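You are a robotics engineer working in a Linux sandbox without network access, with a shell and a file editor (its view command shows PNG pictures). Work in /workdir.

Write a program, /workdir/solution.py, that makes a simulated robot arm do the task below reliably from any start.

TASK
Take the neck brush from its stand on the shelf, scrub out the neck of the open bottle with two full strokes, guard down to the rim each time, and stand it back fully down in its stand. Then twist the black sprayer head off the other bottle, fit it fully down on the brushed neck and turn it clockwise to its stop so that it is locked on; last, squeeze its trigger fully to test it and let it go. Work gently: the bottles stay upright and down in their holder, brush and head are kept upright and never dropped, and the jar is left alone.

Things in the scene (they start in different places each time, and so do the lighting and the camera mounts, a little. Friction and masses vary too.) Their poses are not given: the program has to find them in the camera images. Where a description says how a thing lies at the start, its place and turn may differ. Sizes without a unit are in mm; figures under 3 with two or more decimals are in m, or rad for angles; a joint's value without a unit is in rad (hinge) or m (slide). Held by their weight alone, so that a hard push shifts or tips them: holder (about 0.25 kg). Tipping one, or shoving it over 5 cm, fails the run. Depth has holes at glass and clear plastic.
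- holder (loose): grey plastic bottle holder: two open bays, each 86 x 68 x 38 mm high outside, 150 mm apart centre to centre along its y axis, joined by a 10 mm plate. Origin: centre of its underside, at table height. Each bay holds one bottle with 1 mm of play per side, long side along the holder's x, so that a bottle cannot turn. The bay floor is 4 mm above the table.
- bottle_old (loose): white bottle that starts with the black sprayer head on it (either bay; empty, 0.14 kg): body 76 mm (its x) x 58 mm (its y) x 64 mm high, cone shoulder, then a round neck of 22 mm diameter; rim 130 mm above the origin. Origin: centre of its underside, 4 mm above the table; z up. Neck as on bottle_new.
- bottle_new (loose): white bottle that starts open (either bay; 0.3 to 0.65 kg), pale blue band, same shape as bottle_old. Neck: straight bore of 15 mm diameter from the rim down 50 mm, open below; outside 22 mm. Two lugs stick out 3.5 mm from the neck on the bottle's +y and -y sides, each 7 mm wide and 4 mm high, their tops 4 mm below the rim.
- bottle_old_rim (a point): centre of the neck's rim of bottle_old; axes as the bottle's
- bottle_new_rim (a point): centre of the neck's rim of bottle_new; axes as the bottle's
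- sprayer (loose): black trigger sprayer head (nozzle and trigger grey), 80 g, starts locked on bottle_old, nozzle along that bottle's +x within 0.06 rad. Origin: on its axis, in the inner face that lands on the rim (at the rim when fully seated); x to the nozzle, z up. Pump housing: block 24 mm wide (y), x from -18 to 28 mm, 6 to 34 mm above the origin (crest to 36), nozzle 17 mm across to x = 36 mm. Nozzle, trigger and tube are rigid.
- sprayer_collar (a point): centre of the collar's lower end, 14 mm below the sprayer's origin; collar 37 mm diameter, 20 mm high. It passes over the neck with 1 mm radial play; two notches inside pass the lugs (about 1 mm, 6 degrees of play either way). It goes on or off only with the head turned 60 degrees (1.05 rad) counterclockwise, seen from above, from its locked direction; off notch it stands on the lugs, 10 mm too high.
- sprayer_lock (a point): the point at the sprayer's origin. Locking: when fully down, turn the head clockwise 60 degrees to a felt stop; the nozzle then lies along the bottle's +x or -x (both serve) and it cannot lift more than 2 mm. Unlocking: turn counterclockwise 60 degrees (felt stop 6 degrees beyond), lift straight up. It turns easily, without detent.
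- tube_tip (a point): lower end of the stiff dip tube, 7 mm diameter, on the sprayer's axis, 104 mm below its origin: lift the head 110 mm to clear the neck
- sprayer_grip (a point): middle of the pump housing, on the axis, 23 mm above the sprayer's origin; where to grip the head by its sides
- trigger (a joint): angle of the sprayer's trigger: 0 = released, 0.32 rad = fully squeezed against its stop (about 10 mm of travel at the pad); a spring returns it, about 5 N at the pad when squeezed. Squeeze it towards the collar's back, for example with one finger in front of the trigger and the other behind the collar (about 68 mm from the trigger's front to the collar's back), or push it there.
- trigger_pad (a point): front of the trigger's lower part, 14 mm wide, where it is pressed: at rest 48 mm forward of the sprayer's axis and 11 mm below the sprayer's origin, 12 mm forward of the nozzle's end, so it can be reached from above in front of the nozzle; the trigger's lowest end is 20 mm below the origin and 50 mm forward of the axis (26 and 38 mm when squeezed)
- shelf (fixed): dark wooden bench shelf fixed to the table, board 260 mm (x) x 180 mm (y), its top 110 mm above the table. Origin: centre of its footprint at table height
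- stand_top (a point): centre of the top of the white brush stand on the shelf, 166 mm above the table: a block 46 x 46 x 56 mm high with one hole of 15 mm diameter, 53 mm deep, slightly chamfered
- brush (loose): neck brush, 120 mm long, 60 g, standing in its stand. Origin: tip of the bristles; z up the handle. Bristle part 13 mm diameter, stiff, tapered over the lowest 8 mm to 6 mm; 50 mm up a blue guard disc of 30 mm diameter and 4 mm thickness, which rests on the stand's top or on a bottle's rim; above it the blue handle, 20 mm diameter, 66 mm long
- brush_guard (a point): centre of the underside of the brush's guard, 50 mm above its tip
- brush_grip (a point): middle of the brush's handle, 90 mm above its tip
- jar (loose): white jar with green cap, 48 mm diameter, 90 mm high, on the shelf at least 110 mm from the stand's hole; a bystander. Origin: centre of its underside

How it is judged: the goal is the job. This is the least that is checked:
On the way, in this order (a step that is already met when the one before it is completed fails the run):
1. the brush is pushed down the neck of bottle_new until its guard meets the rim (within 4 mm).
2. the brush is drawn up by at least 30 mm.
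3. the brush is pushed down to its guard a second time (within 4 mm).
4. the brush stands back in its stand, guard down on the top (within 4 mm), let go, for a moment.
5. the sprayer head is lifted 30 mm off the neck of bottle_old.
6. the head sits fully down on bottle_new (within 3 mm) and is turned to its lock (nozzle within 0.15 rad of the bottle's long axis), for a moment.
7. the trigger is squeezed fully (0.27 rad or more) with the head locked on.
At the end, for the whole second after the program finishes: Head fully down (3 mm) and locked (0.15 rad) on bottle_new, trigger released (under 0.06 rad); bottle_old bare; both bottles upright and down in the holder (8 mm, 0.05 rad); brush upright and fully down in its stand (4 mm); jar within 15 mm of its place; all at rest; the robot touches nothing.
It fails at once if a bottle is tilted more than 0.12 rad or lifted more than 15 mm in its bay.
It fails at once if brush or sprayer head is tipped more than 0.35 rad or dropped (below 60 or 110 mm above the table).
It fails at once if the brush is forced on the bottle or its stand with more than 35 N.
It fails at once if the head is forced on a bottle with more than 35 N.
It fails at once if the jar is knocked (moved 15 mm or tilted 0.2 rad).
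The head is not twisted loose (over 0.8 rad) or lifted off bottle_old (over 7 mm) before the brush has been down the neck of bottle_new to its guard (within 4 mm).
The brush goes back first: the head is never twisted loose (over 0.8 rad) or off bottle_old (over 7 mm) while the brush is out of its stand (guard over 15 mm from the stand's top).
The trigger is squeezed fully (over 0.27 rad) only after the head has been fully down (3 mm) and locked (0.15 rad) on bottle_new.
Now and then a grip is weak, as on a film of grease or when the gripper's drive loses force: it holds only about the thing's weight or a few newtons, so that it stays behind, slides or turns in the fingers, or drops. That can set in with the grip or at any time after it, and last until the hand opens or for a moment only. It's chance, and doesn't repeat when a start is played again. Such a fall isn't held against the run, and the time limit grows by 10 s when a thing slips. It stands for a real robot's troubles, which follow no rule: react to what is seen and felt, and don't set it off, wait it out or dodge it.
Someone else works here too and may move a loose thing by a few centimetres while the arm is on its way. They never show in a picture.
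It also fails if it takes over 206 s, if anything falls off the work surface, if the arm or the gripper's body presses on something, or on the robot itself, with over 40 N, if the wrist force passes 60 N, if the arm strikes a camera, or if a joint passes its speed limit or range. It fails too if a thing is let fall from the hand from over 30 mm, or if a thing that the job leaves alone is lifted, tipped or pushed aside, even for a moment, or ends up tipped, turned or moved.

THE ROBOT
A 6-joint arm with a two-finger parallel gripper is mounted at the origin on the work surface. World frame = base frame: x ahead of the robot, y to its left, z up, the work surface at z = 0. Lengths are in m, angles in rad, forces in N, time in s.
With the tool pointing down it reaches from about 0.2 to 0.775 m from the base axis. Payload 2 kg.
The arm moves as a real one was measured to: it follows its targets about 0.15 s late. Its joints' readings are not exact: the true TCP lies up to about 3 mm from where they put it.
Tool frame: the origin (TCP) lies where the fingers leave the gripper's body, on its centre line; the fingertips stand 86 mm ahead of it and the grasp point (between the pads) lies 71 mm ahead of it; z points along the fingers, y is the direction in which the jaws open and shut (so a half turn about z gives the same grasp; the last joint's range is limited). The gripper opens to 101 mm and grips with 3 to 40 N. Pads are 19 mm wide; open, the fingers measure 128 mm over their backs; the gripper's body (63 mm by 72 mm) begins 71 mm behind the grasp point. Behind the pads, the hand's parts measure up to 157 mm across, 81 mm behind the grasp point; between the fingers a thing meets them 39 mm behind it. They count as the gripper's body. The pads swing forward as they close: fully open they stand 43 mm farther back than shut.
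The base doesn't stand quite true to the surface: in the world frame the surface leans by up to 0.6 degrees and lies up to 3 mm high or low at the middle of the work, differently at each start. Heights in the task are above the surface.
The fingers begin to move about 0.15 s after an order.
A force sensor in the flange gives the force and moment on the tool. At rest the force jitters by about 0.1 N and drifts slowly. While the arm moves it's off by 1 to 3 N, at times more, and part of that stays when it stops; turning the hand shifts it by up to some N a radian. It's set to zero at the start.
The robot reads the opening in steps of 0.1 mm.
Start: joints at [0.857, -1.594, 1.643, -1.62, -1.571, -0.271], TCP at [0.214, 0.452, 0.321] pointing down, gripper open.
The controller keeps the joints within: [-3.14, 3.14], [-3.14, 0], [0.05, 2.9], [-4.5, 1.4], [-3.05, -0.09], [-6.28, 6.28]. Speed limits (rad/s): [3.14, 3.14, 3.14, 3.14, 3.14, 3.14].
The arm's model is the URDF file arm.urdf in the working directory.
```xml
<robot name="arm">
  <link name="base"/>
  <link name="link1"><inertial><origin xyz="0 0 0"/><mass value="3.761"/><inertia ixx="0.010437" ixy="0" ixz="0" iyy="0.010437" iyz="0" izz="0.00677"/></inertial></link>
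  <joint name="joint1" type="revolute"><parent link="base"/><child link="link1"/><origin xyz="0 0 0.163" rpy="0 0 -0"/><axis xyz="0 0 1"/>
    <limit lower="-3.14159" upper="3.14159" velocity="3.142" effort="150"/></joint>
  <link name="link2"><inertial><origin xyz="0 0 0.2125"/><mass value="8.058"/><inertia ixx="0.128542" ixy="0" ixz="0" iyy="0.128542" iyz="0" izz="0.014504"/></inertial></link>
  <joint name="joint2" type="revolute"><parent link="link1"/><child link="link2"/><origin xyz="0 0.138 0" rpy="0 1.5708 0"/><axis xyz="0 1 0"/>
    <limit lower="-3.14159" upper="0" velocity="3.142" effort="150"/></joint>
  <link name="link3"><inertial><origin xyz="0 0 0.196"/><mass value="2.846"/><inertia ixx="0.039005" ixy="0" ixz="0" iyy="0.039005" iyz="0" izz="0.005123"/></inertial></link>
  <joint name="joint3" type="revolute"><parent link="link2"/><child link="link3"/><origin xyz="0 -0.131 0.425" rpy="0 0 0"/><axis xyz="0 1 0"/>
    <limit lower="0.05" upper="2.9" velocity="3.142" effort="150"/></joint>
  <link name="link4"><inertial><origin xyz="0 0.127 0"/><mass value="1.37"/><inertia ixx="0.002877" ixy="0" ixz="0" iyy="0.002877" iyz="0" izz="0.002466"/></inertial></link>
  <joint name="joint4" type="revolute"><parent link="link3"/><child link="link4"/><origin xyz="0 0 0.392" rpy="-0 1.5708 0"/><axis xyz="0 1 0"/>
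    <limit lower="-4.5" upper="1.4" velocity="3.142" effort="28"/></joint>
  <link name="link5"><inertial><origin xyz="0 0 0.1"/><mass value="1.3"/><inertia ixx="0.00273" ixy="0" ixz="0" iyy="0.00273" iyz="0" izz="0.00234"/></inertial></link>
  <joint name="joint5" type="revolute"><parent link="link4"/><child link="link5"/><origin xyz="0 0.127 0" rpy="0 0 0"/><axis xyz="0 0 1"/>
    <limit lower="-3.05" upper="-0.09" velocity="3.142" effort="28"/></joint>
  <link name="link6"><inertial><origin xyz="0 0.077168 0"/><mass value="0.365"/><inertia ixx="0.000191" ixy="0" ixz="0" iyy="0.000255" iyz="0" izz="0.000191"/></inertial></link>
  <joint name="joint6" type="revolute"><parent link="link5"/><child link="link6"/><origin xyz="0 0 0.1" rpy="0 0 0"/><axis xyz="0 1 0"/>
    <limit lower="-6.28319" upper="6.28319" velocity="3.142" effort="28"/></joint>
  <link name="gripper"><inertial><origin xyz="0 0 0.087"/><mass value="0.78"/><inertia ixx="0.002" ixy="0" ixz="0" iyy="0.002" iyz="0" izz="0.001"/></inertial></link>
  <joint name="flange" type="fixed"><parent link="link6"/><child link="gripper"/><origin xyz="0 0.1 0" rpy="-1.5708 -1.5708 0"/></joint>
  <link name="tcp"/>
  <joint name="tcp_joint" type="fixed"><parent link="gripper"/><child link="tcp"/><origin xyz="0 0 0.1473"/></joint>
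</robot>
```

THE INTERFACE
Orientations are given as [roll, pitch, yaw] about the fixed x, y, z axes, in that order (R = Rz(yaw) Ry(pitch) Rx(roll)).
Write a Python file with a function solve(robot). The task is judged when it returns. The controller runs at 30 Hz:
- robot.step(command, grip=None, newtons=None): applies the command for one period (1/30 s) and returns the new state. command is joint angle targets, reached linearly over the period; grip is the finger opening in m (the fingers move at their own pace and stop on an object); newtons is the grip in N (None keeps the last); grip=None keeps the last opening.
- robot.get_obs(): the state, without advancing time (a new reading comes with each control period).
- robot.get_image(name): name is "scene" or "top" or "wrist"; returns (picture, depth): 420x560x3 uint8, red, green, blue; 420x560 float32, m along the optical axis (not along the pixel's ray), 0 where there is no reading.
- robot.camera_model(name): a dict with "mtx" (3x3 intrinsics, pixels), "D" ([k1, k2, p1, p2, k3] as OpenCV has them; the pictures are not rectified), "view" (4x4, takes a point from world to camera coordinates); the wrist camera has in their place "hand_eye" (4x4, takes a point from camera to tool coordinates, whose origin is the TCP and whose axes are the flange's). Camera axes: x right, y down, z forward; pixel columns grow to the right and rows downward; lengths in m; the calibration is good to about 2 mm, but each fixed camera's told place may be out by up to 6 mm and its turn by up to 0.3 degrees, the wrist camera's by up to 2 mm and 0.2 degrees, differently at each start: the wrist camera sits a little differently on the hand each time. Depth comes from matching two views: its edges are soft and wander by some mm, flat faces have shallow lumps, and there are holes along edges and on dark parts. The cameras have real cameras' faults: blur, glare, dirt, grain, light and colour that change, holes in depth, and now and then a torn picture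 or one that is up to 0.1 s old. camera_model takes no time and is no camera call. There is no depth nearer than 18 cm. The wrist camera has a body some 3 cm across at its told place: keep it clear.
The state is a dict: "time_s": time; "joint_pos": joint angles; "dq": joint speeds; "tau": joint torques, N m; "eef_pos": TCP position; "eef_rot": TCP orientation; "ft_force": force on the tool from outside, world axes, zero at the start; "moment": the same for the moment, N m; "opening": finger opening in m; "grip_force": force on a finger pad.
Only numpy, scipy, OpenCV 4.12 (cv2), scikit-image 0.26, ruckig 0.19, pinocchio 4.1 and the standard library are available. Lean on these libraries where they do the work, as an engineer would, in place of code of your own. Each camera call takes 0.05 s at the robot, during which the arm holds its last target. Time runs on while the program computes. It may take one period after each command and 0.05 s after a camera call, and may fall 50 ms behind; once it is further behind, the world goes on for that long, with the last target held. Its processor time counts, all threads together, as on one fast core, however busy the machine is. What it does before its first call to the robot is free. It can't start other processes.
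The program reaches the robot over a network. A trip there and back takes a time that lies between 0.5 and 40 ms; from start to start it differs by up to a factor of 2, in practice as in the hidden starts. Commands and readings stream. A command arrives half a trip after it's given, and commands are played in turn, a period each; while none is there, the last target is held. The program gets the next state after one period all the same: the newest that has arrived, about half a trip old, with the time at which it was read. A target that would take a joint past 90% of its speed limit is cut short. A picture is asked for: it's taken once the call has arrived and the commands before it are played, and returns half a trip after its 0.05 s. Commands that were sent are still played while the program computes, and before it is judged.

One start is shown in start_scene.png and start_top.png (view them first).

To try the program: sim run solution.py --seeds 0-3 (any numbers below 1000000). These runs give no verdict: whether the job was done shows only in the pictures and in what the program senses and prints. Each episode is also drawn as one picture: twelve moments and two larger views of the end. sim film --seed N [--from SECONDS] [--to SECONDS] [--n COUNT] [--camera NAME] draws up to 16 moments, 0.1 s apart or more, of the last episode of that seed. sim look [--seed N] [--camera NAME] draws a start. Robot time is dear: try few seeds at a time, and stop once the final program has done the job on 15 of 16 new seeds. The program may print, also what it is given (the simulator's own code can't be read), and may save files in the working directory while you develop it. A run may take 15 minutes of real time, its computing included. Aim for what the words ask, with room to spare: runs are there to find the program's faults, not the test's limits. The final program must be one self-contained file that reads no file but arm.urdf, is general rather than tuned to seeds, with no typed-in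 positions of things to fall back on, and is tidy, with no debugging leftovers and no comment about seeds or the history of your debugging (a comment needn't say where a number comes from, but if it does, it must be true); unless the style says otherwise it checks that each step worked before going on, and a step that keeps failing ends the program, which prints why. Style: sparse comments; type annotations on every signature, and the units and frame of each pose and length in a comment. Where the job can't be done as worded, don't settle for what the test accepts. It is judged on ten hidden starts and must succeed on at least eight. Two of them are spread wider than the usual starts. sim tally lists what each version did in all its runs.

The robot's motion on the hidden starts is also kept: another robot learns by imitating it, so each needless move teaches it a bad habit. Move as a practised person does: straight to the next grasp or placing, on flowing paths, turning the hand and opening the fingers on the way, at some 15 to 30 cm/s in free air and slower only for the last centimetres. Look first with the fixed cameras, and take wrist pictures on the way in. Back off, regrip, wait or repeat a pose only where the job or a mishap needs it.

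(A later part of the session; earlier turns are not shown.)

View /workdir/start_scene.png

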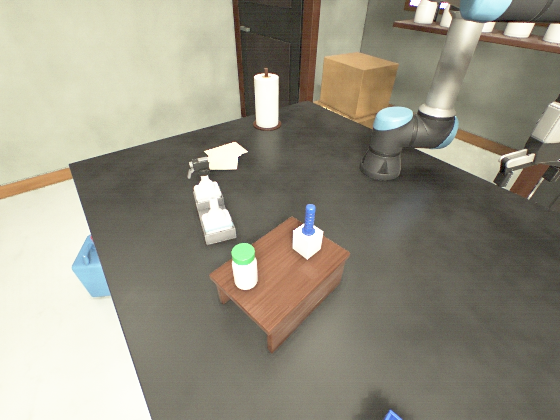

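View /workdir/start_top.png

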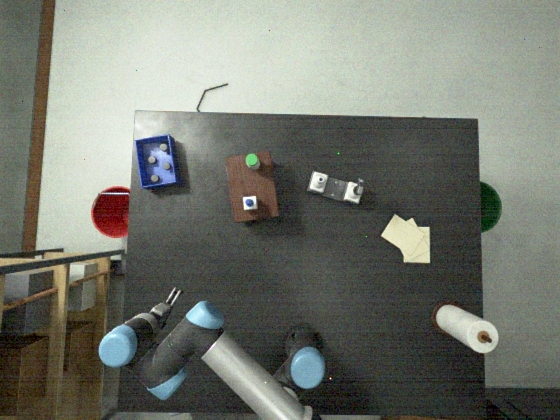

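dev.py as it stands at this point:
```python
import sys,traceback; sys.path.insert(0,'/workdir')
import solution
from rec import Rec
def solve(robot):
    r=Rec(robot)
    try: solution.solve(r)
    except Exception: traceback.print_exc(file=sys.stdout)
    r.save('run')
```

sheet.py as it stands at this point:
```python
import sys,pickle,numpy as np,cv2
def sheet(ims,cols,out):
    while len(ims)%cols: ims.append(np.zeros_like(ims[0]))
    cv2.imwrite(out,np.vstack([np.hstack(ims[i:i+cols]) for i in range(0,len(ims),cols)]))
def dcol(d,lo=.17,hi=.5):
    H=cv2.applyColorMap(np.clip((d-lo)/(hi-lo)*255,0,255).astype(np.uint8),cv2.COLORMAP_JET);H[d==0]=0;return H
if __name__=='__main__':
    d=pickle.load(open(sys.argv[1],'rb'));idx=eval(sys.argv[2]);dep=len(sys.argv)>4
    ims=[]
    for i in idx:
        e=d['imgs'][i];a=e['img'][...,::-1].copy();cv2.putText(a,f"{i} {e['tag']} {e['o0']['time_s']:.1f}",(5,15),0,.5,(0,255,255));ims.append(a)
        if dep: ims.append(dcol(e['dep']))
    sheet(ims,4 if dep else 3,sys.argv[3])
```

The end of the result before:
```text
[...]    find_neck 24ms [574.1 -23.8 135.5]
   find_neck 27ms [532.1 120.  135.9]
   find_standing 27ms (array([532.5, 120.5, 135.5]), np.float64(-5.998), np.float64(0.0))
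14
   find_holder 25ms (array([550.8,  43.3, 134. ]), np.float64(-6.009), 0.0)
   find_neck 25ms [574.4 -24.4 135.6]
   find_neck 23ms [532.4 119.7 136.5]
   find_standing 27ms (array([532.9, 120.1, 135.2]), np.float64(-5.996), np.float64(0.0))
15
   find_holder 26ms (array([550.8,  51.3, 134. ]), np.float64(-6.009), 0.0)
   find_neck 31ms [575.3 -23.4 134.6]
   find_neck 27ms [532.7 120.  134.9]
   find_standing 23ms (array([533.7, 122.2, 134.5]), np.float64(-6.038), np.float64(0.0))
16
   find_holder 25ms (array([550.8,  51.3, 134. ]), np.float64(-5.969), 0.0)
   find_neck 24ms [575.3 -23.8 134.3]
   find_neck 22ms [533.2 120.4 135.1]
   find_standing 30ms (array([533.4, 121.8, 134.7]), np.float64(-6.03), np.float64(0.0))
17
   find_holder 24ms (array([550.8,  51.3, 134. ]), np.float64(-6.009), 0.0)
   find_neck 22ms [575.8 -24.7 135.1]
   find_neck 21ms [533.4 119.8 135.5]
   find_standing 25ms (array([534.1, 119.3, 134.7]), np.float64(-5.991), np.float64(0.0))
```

```bash
cd /workdir; sim run dev.py --seeds 0-0
```

```text
seed 0: ran (5.6 s, 0.12 s of it while the program computed)
  peaks (forces smoothed over 0.04 s; joint_speed as a share of its limit): {'wrist_N': 2.46, 'joint_speed': 0.65}
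  printed:
    0.00 mount [ 81.6  -3.  -88.3]
    0.00 survey [465.5 219.8 166. ] [ 528.6 -244.4  134. ] [567.4 -99.6 134. ] -261.8
    2.15 brush [458.2 222.7 170.7]
    3.02 close
    3.55 closed 19.4
    3.55 held [  9.5   0.5 114.7] 463.7 [  0.    0.  109.5]
    4.18 held [  2.9   0.3 112.8] 270.9 [  0.    0.  109.5]
    Traceback (most recent call last):
      File "/workdir/dev.py", line 6, in solve
        try: solution.solve(r)
             ~~~~~~~~~~~~~~^^^
      File "/workdir/solution.py", line 692, in solve
        Job(robot).run()
        ~~~~~~~~~~~~~~^^
      File "/workdir/solution.py", line 593, in run
        arm.travel(self.tcp_for(self.new + UP * 0.085, self.heading), self.heading, cruise=base + 0.1)
        ~~~~~~~~~~^^^^^^^^^^^^^^^^^^^^^^^^^^^^^^^^^^^^^^^^^^^^^^^^^^^^^^^^^^^^^^^^^^^^^^^^^^^^^^^^^^^^
      File "/workdir/solution.py", line 457, in travel
        self.run(lambda: self.distance_left < 0.06)
        ~~~~~~~~^^^^^^^^^^^^^^^^^^^^^^^^^^^^^^^^^^^
      File "/workdir/solution.py", line 437, in run
        self.tick()
        ~~~~~~~~~^^
      File "/workdir/solution.py", line 430, in tick
        raise Slipped("it left the fingers")
    solution.Slipped: it left the fingers
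    saved /workdir/data/run_7510.pkl
seed 0 drawn, picture: /workdir/pics/film_11_0.png
1 run
```

```bash
cd /workdir; cat > tr.py <<'E'
import sys,pickle,numpy as np
d=pickle.load(open(f'data/run_{sys.argv[1]}.pkl','rb'));a,b=float(sys.argv[2]),float(sys.argv[3]);n=int(sys.argv[4]) if len(sys.argv)>4 else 1
for c,g,N,o,t in [s for s in d['steps'] if a<=s[3]['time_s']<=b][::n]:
    print('%6.2f p %6.1f %6.1f %6.1f yaw %5.2f F %5.1f %5.1f %5.1f M %5.2f %5.2f %5.2f op %5.1f gf %4.1f %s'%(o['time_s'],*(o['eef_pos']*1e3),o['eef_rot'][2],*o['ft_force'],*o['moment'],o['opening']*1e3,o['grip_force'],t))
E
python3 tr.py 7510 2.8 6 2; python3 sheet.py data/run_7510.pkl "[3,4]" v.png d; sim film --seed 0 --from 3.4 --to 5.6 --n 12 --camera wrist
```

View /workdir/v.png

View /workdir/pics/film_11_0.png

```text
  2.82 p  458.4  222.7  303.8 yaw  2.88 F  -7.6  -6.4   0.2 M -0.23  0.29 -0.03 op  50.1 gf  0.0 brush
  2.88 p  458.3  222.7  296.0 yaw  2.88 F  -7.8  -7.1   0.1 M -0.21  0.27 -0.03 op  50.1 gf  0.0 brush
  2.95 p  458.2  222.7  289.2 yaw  2.88 F  -7.6  -6.2   0.2 M -0.23  0.26 -0.03 op  50.1 gf  0.0 brush
  3.02 p  458.2  222.7  284.4 yaw  2.88 F  -8.5  -7.5   0.2 M -0.20  0.27 -0.03 op  50.1 gf  0.0 brush
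  3.08 p  458.2  222.7  282.0 yaw  2.88 F  -7.3  -6.1  -0.3 M -0.21  0.23 -0.04 op  50.1 gf  0.0 close
  3.15 p  458.2  222.7  280.9 yaw  2.88 F  -7.6  -6.7  -0.7 M -0.21  0.25 -0.03 op  50.1 gf  0.0 close
  3.22 p  458.2  222.7  280.5 yaw  2.88 F  -7.6  -6.7   0.2 M -0.21  0.25 -0.04 op  46.9 gf  0.0 close
  3.28 p  458.2  222.7  280.3 yaw  2.88 F  -8.1  -6.6   0.1 M -0.21  0.25 -0.04 op  38.6 gf  0.0 close
  3.35 p  458.2  222.7  280.2 yaw  2.88 F  -7.8  -6.6   0.5 M -0.21  0.25 -0.02 op  30.1 gf  0.0 close
  3.42 p  458.2  222.7  280.2 yaw  2.88 F  -7.6  -6.5   0.0 M -0.21  0.26 -0.04 op  21.8 gf  0.0 close
  3.48 p  458.3  222.8  280.3 yaw  2.88 F  -8.2  -6.2   2.3 M -0.08  0.31 -0.04 op  19.4 gf 12.3 close
  3.55 p  458.3  222.8  280.3 yaw  2.88 F  -8.0  -6.3   2.5 M -0.10  0.31 -0.03 op  19.4 gf 12.3 close
  3.68 p  458.2  222.7  280.2 yaw  2.88 F  -7.9  -6.0   0.6 M -0.12  0.23 -0.03 op  19.8 gf  3.0 held
  3.75 p  458.2  222.8  280.3 yaw  2.88 F  -7.9  -6.2  -0.5 M -0.18  0.26 -0.03 op  19.8 gf  2.6 held
  3.82 p  458.2  222.7  280.9 yaw  2.88 F  -7.4  -6.2  -0.4 M -0.18  0.26 -0.02 op  19.8 gf  2.5 held
  3.88 p  458.1  222.7  283.2 yaw  2.88 F  -7.6  -6.6  -1.3 M -0.19  0.26 -0.04 op  19.8 gf  2.5 held
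  3.95 p  458.1  222.7  288.2 yaw  2.88 F  -8.1  -5.9  -1.8 M -0.17  0.27 -0.03 op  19.8 gf  2.5 held
  4.02 p  458.2  222.7  295.6 yaw  2.88 F  -8.6  -5.3  -0.9 M -0.19  0.28 -0.03 op  19.8 gf  2.4 held
  4.08 p  458.3  222.7  304.5 yaw  2.88 F  -7.7  -7.4  -0.9 M -0.23  0.27 -0.03 op  19.8 gf  2.2 held
  4.15 p  458.3  222.7  314.1 yaw  2.88 F  -8.1  -6.6  -1.1 M -0.22  0.28 -0.03 op  19.7 gf  2.3 held
  4.28 p  458.5  222.8  333.0 yaw  2.88 F  -8.0  -6.4   0.3 M -0.20  0.27 -0.03 op   6.6 gf  0.0 held
picture: /workdir/pics/part_0_0.png
```

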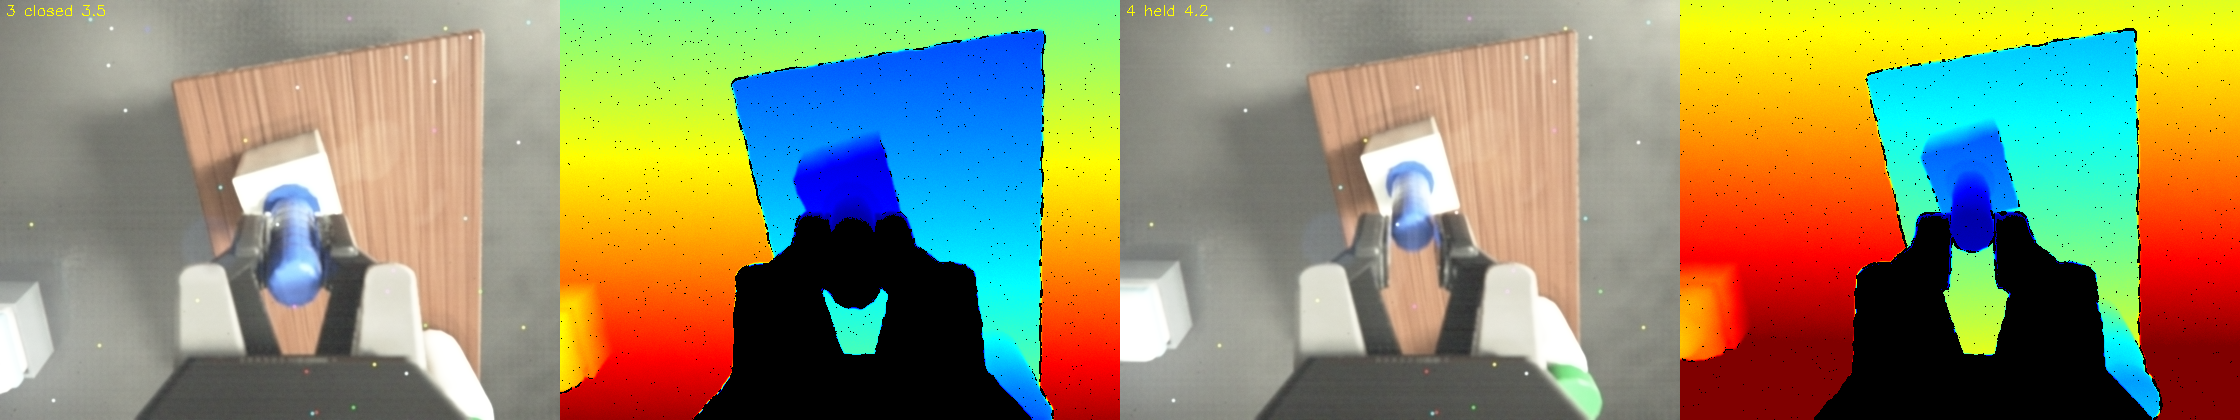

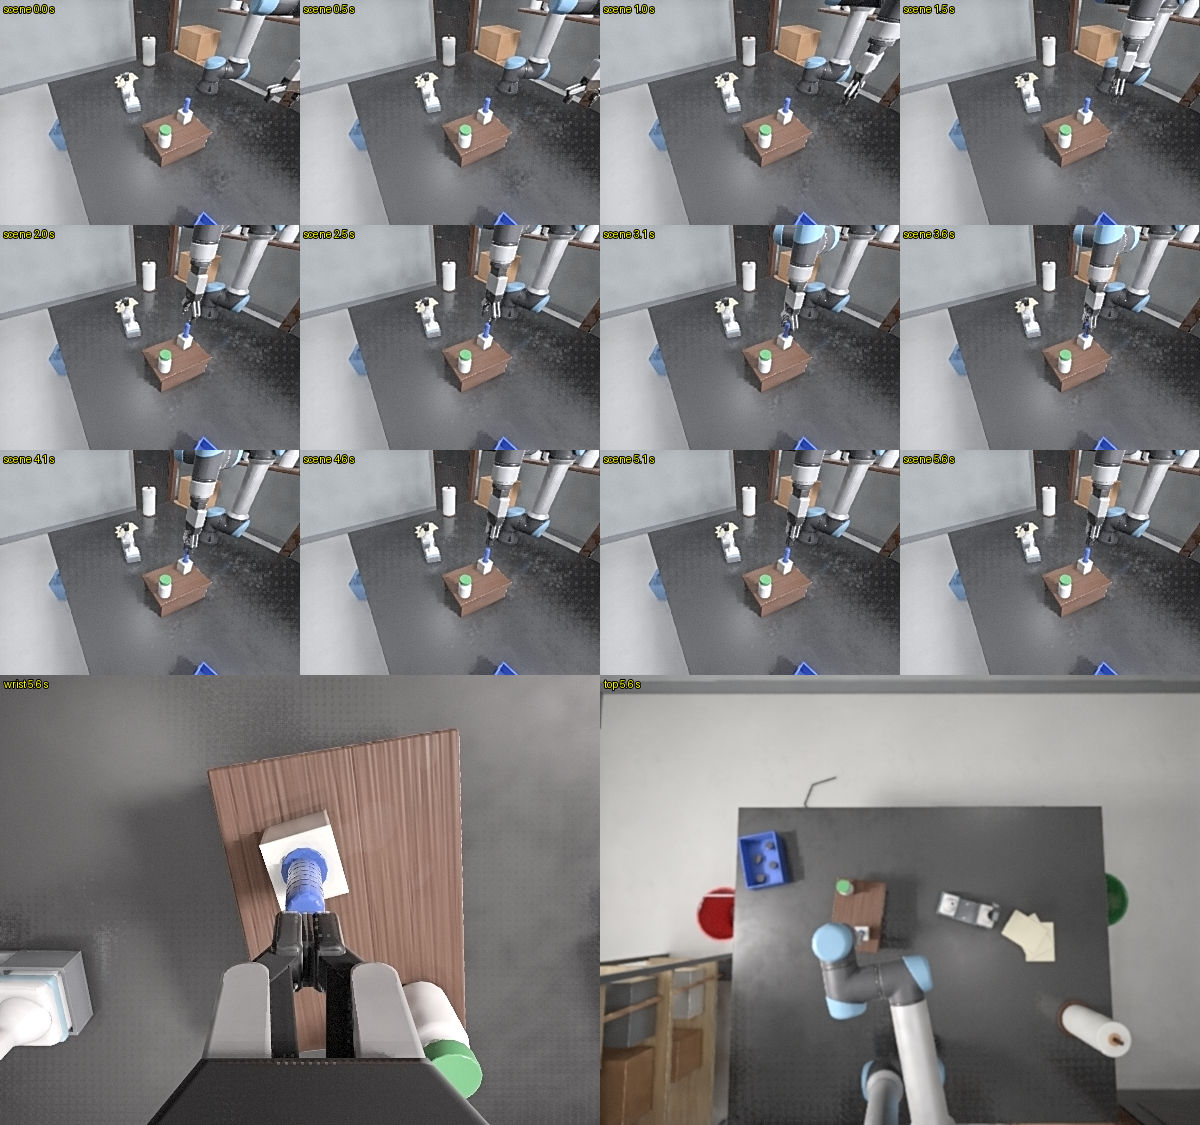

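```bash
cd /workdir; cp data/run_7510.pkl data/weak_a.pkl; sim run dev.py --seeds 0-1
```

```text
seed 0: ran (37.24 s, 0.4 s of it while the program computed)
  peaks (forces smoothed over 0.04 s; joint_speed as a share of its limit): {'wrist_N': 6.55, 'joint_speed': 0.65}
  printed:
    0.00 mount [ 82.   -3.2 -88.1]
    0.00 survey [464.9 219.5 166. ] [ 528.6 -244.4  134. ] [567.4 -99.6 134. ] -261.8
    2.17 brush [458.  222.8 170.6]
    3.03 close
    3.57 closed 19.4
    3.57 held [ 10.1   0.3 115.3] 477.6 [  0.    0.  109.5]
    4.20 held [  3.4   0.4 112.2] 309.3 [  0.    0.  109.5]
    6.40 held [1.0e-01 0.0e+00 1.1e+02] 15.2 [  0.    0.  109.5]
    6.40 holder [559.4 -99.6 134. ] -261.8
    6.40 neck [ 564.3 -101.6  137.5]
    6.40 enter
    8.01 creep 247.0
    8.71 seat True -0.7
    9.34 held [ 1.000e+00 -1.000e-01  1.106e+02] 77.0 [  0.    0.  109.5]
    9.34 neck [ 564.1 -101.8  139.1]
    10.16 creep 247.0
    10.86 seat True -0.7
    11.43 held [ 7.000e-01 -1.000e-01  1.104e+02] 67.2 [  0.    0.  109.5]
    13.66 held [-1.000e-01 -1.000e-01  1.098e+02] 13.4 [  0.    0.  109.5]
    13.66 enter
    15.13 creep 280.1
    15.67 seat True 0.2
    15.67 release
    19.10 head [ 522.9 -244.   135.5] -296.4 -301.8
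    19.10 old neck [ 521.8 -245.4  136.4]
    19.10 new neck [ 562.7 -101.8  137.7]
    19.97 close
    20.47 closed 23.5
    20.47 held [ 0.1 -0.1 95.3] 84.4 [ 0.   0.  95.9]
    20.47 unlock
    22.17 held [ 0.2 -0.  95.6] 70.0 [ 0.   0.  95.9]
    22.17 old neck [ 522.5 -245.6  138.9]
    22.94 held [ 0.2 -0.2 96.4] 90.1 [ 0.   0.  95.9]
    24.24 held [ 0.1 -0.3 95.5] 7.5 [ 0.   0.  95.9]
    24.24 neck [ 564.2 -102.   137.4]
    24.24 enter
    25.91 held [ 0.3 -0.3 96.3] 149.3 [ 0.   0.  95.9]
    25.91 neck [ 564.4 -102.4  137.3]
    26.71 collar
    28.51 creep 233.3
    29.31 seat True -1.1
    29.31 lock
    30.81 release
    32.91 head [ 563.8 -102.   136.6] -266.1 -301.8
    33.88 squeeze
    34.42 squeezed 54.7
    saved /workdir/data/run_7510.pkl
seed 1: ran (36.69 s, 0.25 s of it while the program computed)
  peaks (forces smoothed over 0.04 s; joint_speed as a share of its limit): {'wrist_N': 7.6, 'joint_speed': 0.57}
  printed:
    0.00 mount [ 81.2  -1.6 -88.4]
    0.00 survey [409.5 335.  166. ] [532.6 128.4 134. ] [571.4 -16.4 134. ] 261.8
    2.34 brush [413.4 330.  167.7]
    3.24 close
    3.77 closed 19.4
    3.77 held [ 10.2  -0.3 114.8] 475.7 [  0.    0.  109.5]
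    4.41 held [  4.4  -0.6 111.9] 302.5 [  0.    0.  109.5]
    6.74 held [  0.5  -0.4 109.7] 21.8 [  0.    0.  109.5]
    6.74 holder [570.3 -27.6 134. ] 301.8
    6.74 neck [574.  -25.2 135.2]
    6.74 enter
    8.28 creep 244.6
    8.94 seat True -0.5
    9.57 held [  1.   -0.5 110.2] 63.4 [  0.    0.  109.5]
    9.57 neck [573.8 -25.1 136.9]
    10.34 creep 244.6
    11.01 seat True -0.5
    11.57 held [  0.8  -0.5 110. ] 53.9 [  0.    0.  109.5]
    13.98 held [  0.4  -0.3 109.5] 16.0 [  0.    0.  109.5]
    13.98 enter
    15.45 creep 277.2
    15.98 seat True 0.1
    15.98 release
    18.55 head [534.6 117.8 134.5] 344.6 301.8
    18.55 old neck [533.2 119.5 135. ]
    18.55 new neck [575.5 -24.7 134.4]
    19.42 close
    19.92 closed 23.5
    19.92 held [ 0.4 -0.1 96.6] 74.6 [ 0.   0.  95.9]
    19.92 unlock
    21.62 held [ 0.3  0.1 95.9] 70.4 [ 0.   0.  95.9]
    21.62 old neck [533.7 118.4 137.4]
    22.43 held [ 0.4 -0.2 95.9] 76.0 [ 0.   0.  95.9]
    23.73 held [ 0.3 -0.2 95. ] 8.6 [ 0.   0.  95.9]
    23.73 neck [574.  -24.4 135.2]
    23.73 enter
    25.40 held [ 0.4 -0.1 96.1] 145.1 [ 0.   0.  95.9]
    25.40 neck [573.9 -25.2 134.8]
    26.20 collar
    28.00 creep 231.2
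    28.77 seat True -0.9
    28.77 lock
    30.27 release
    32.37 head [573.9 -25.1 134.5] 298.6 301.8
    33.33 squeeze
    33.87 squeezed 55.6
    saved /workdir/data/run_1757.pkl
seed 0 drawn, picture: /workdir/pics/film_13_0.png
seed 1 drawn, picture: /workdir/pics/film_13_1.png
2 run
```

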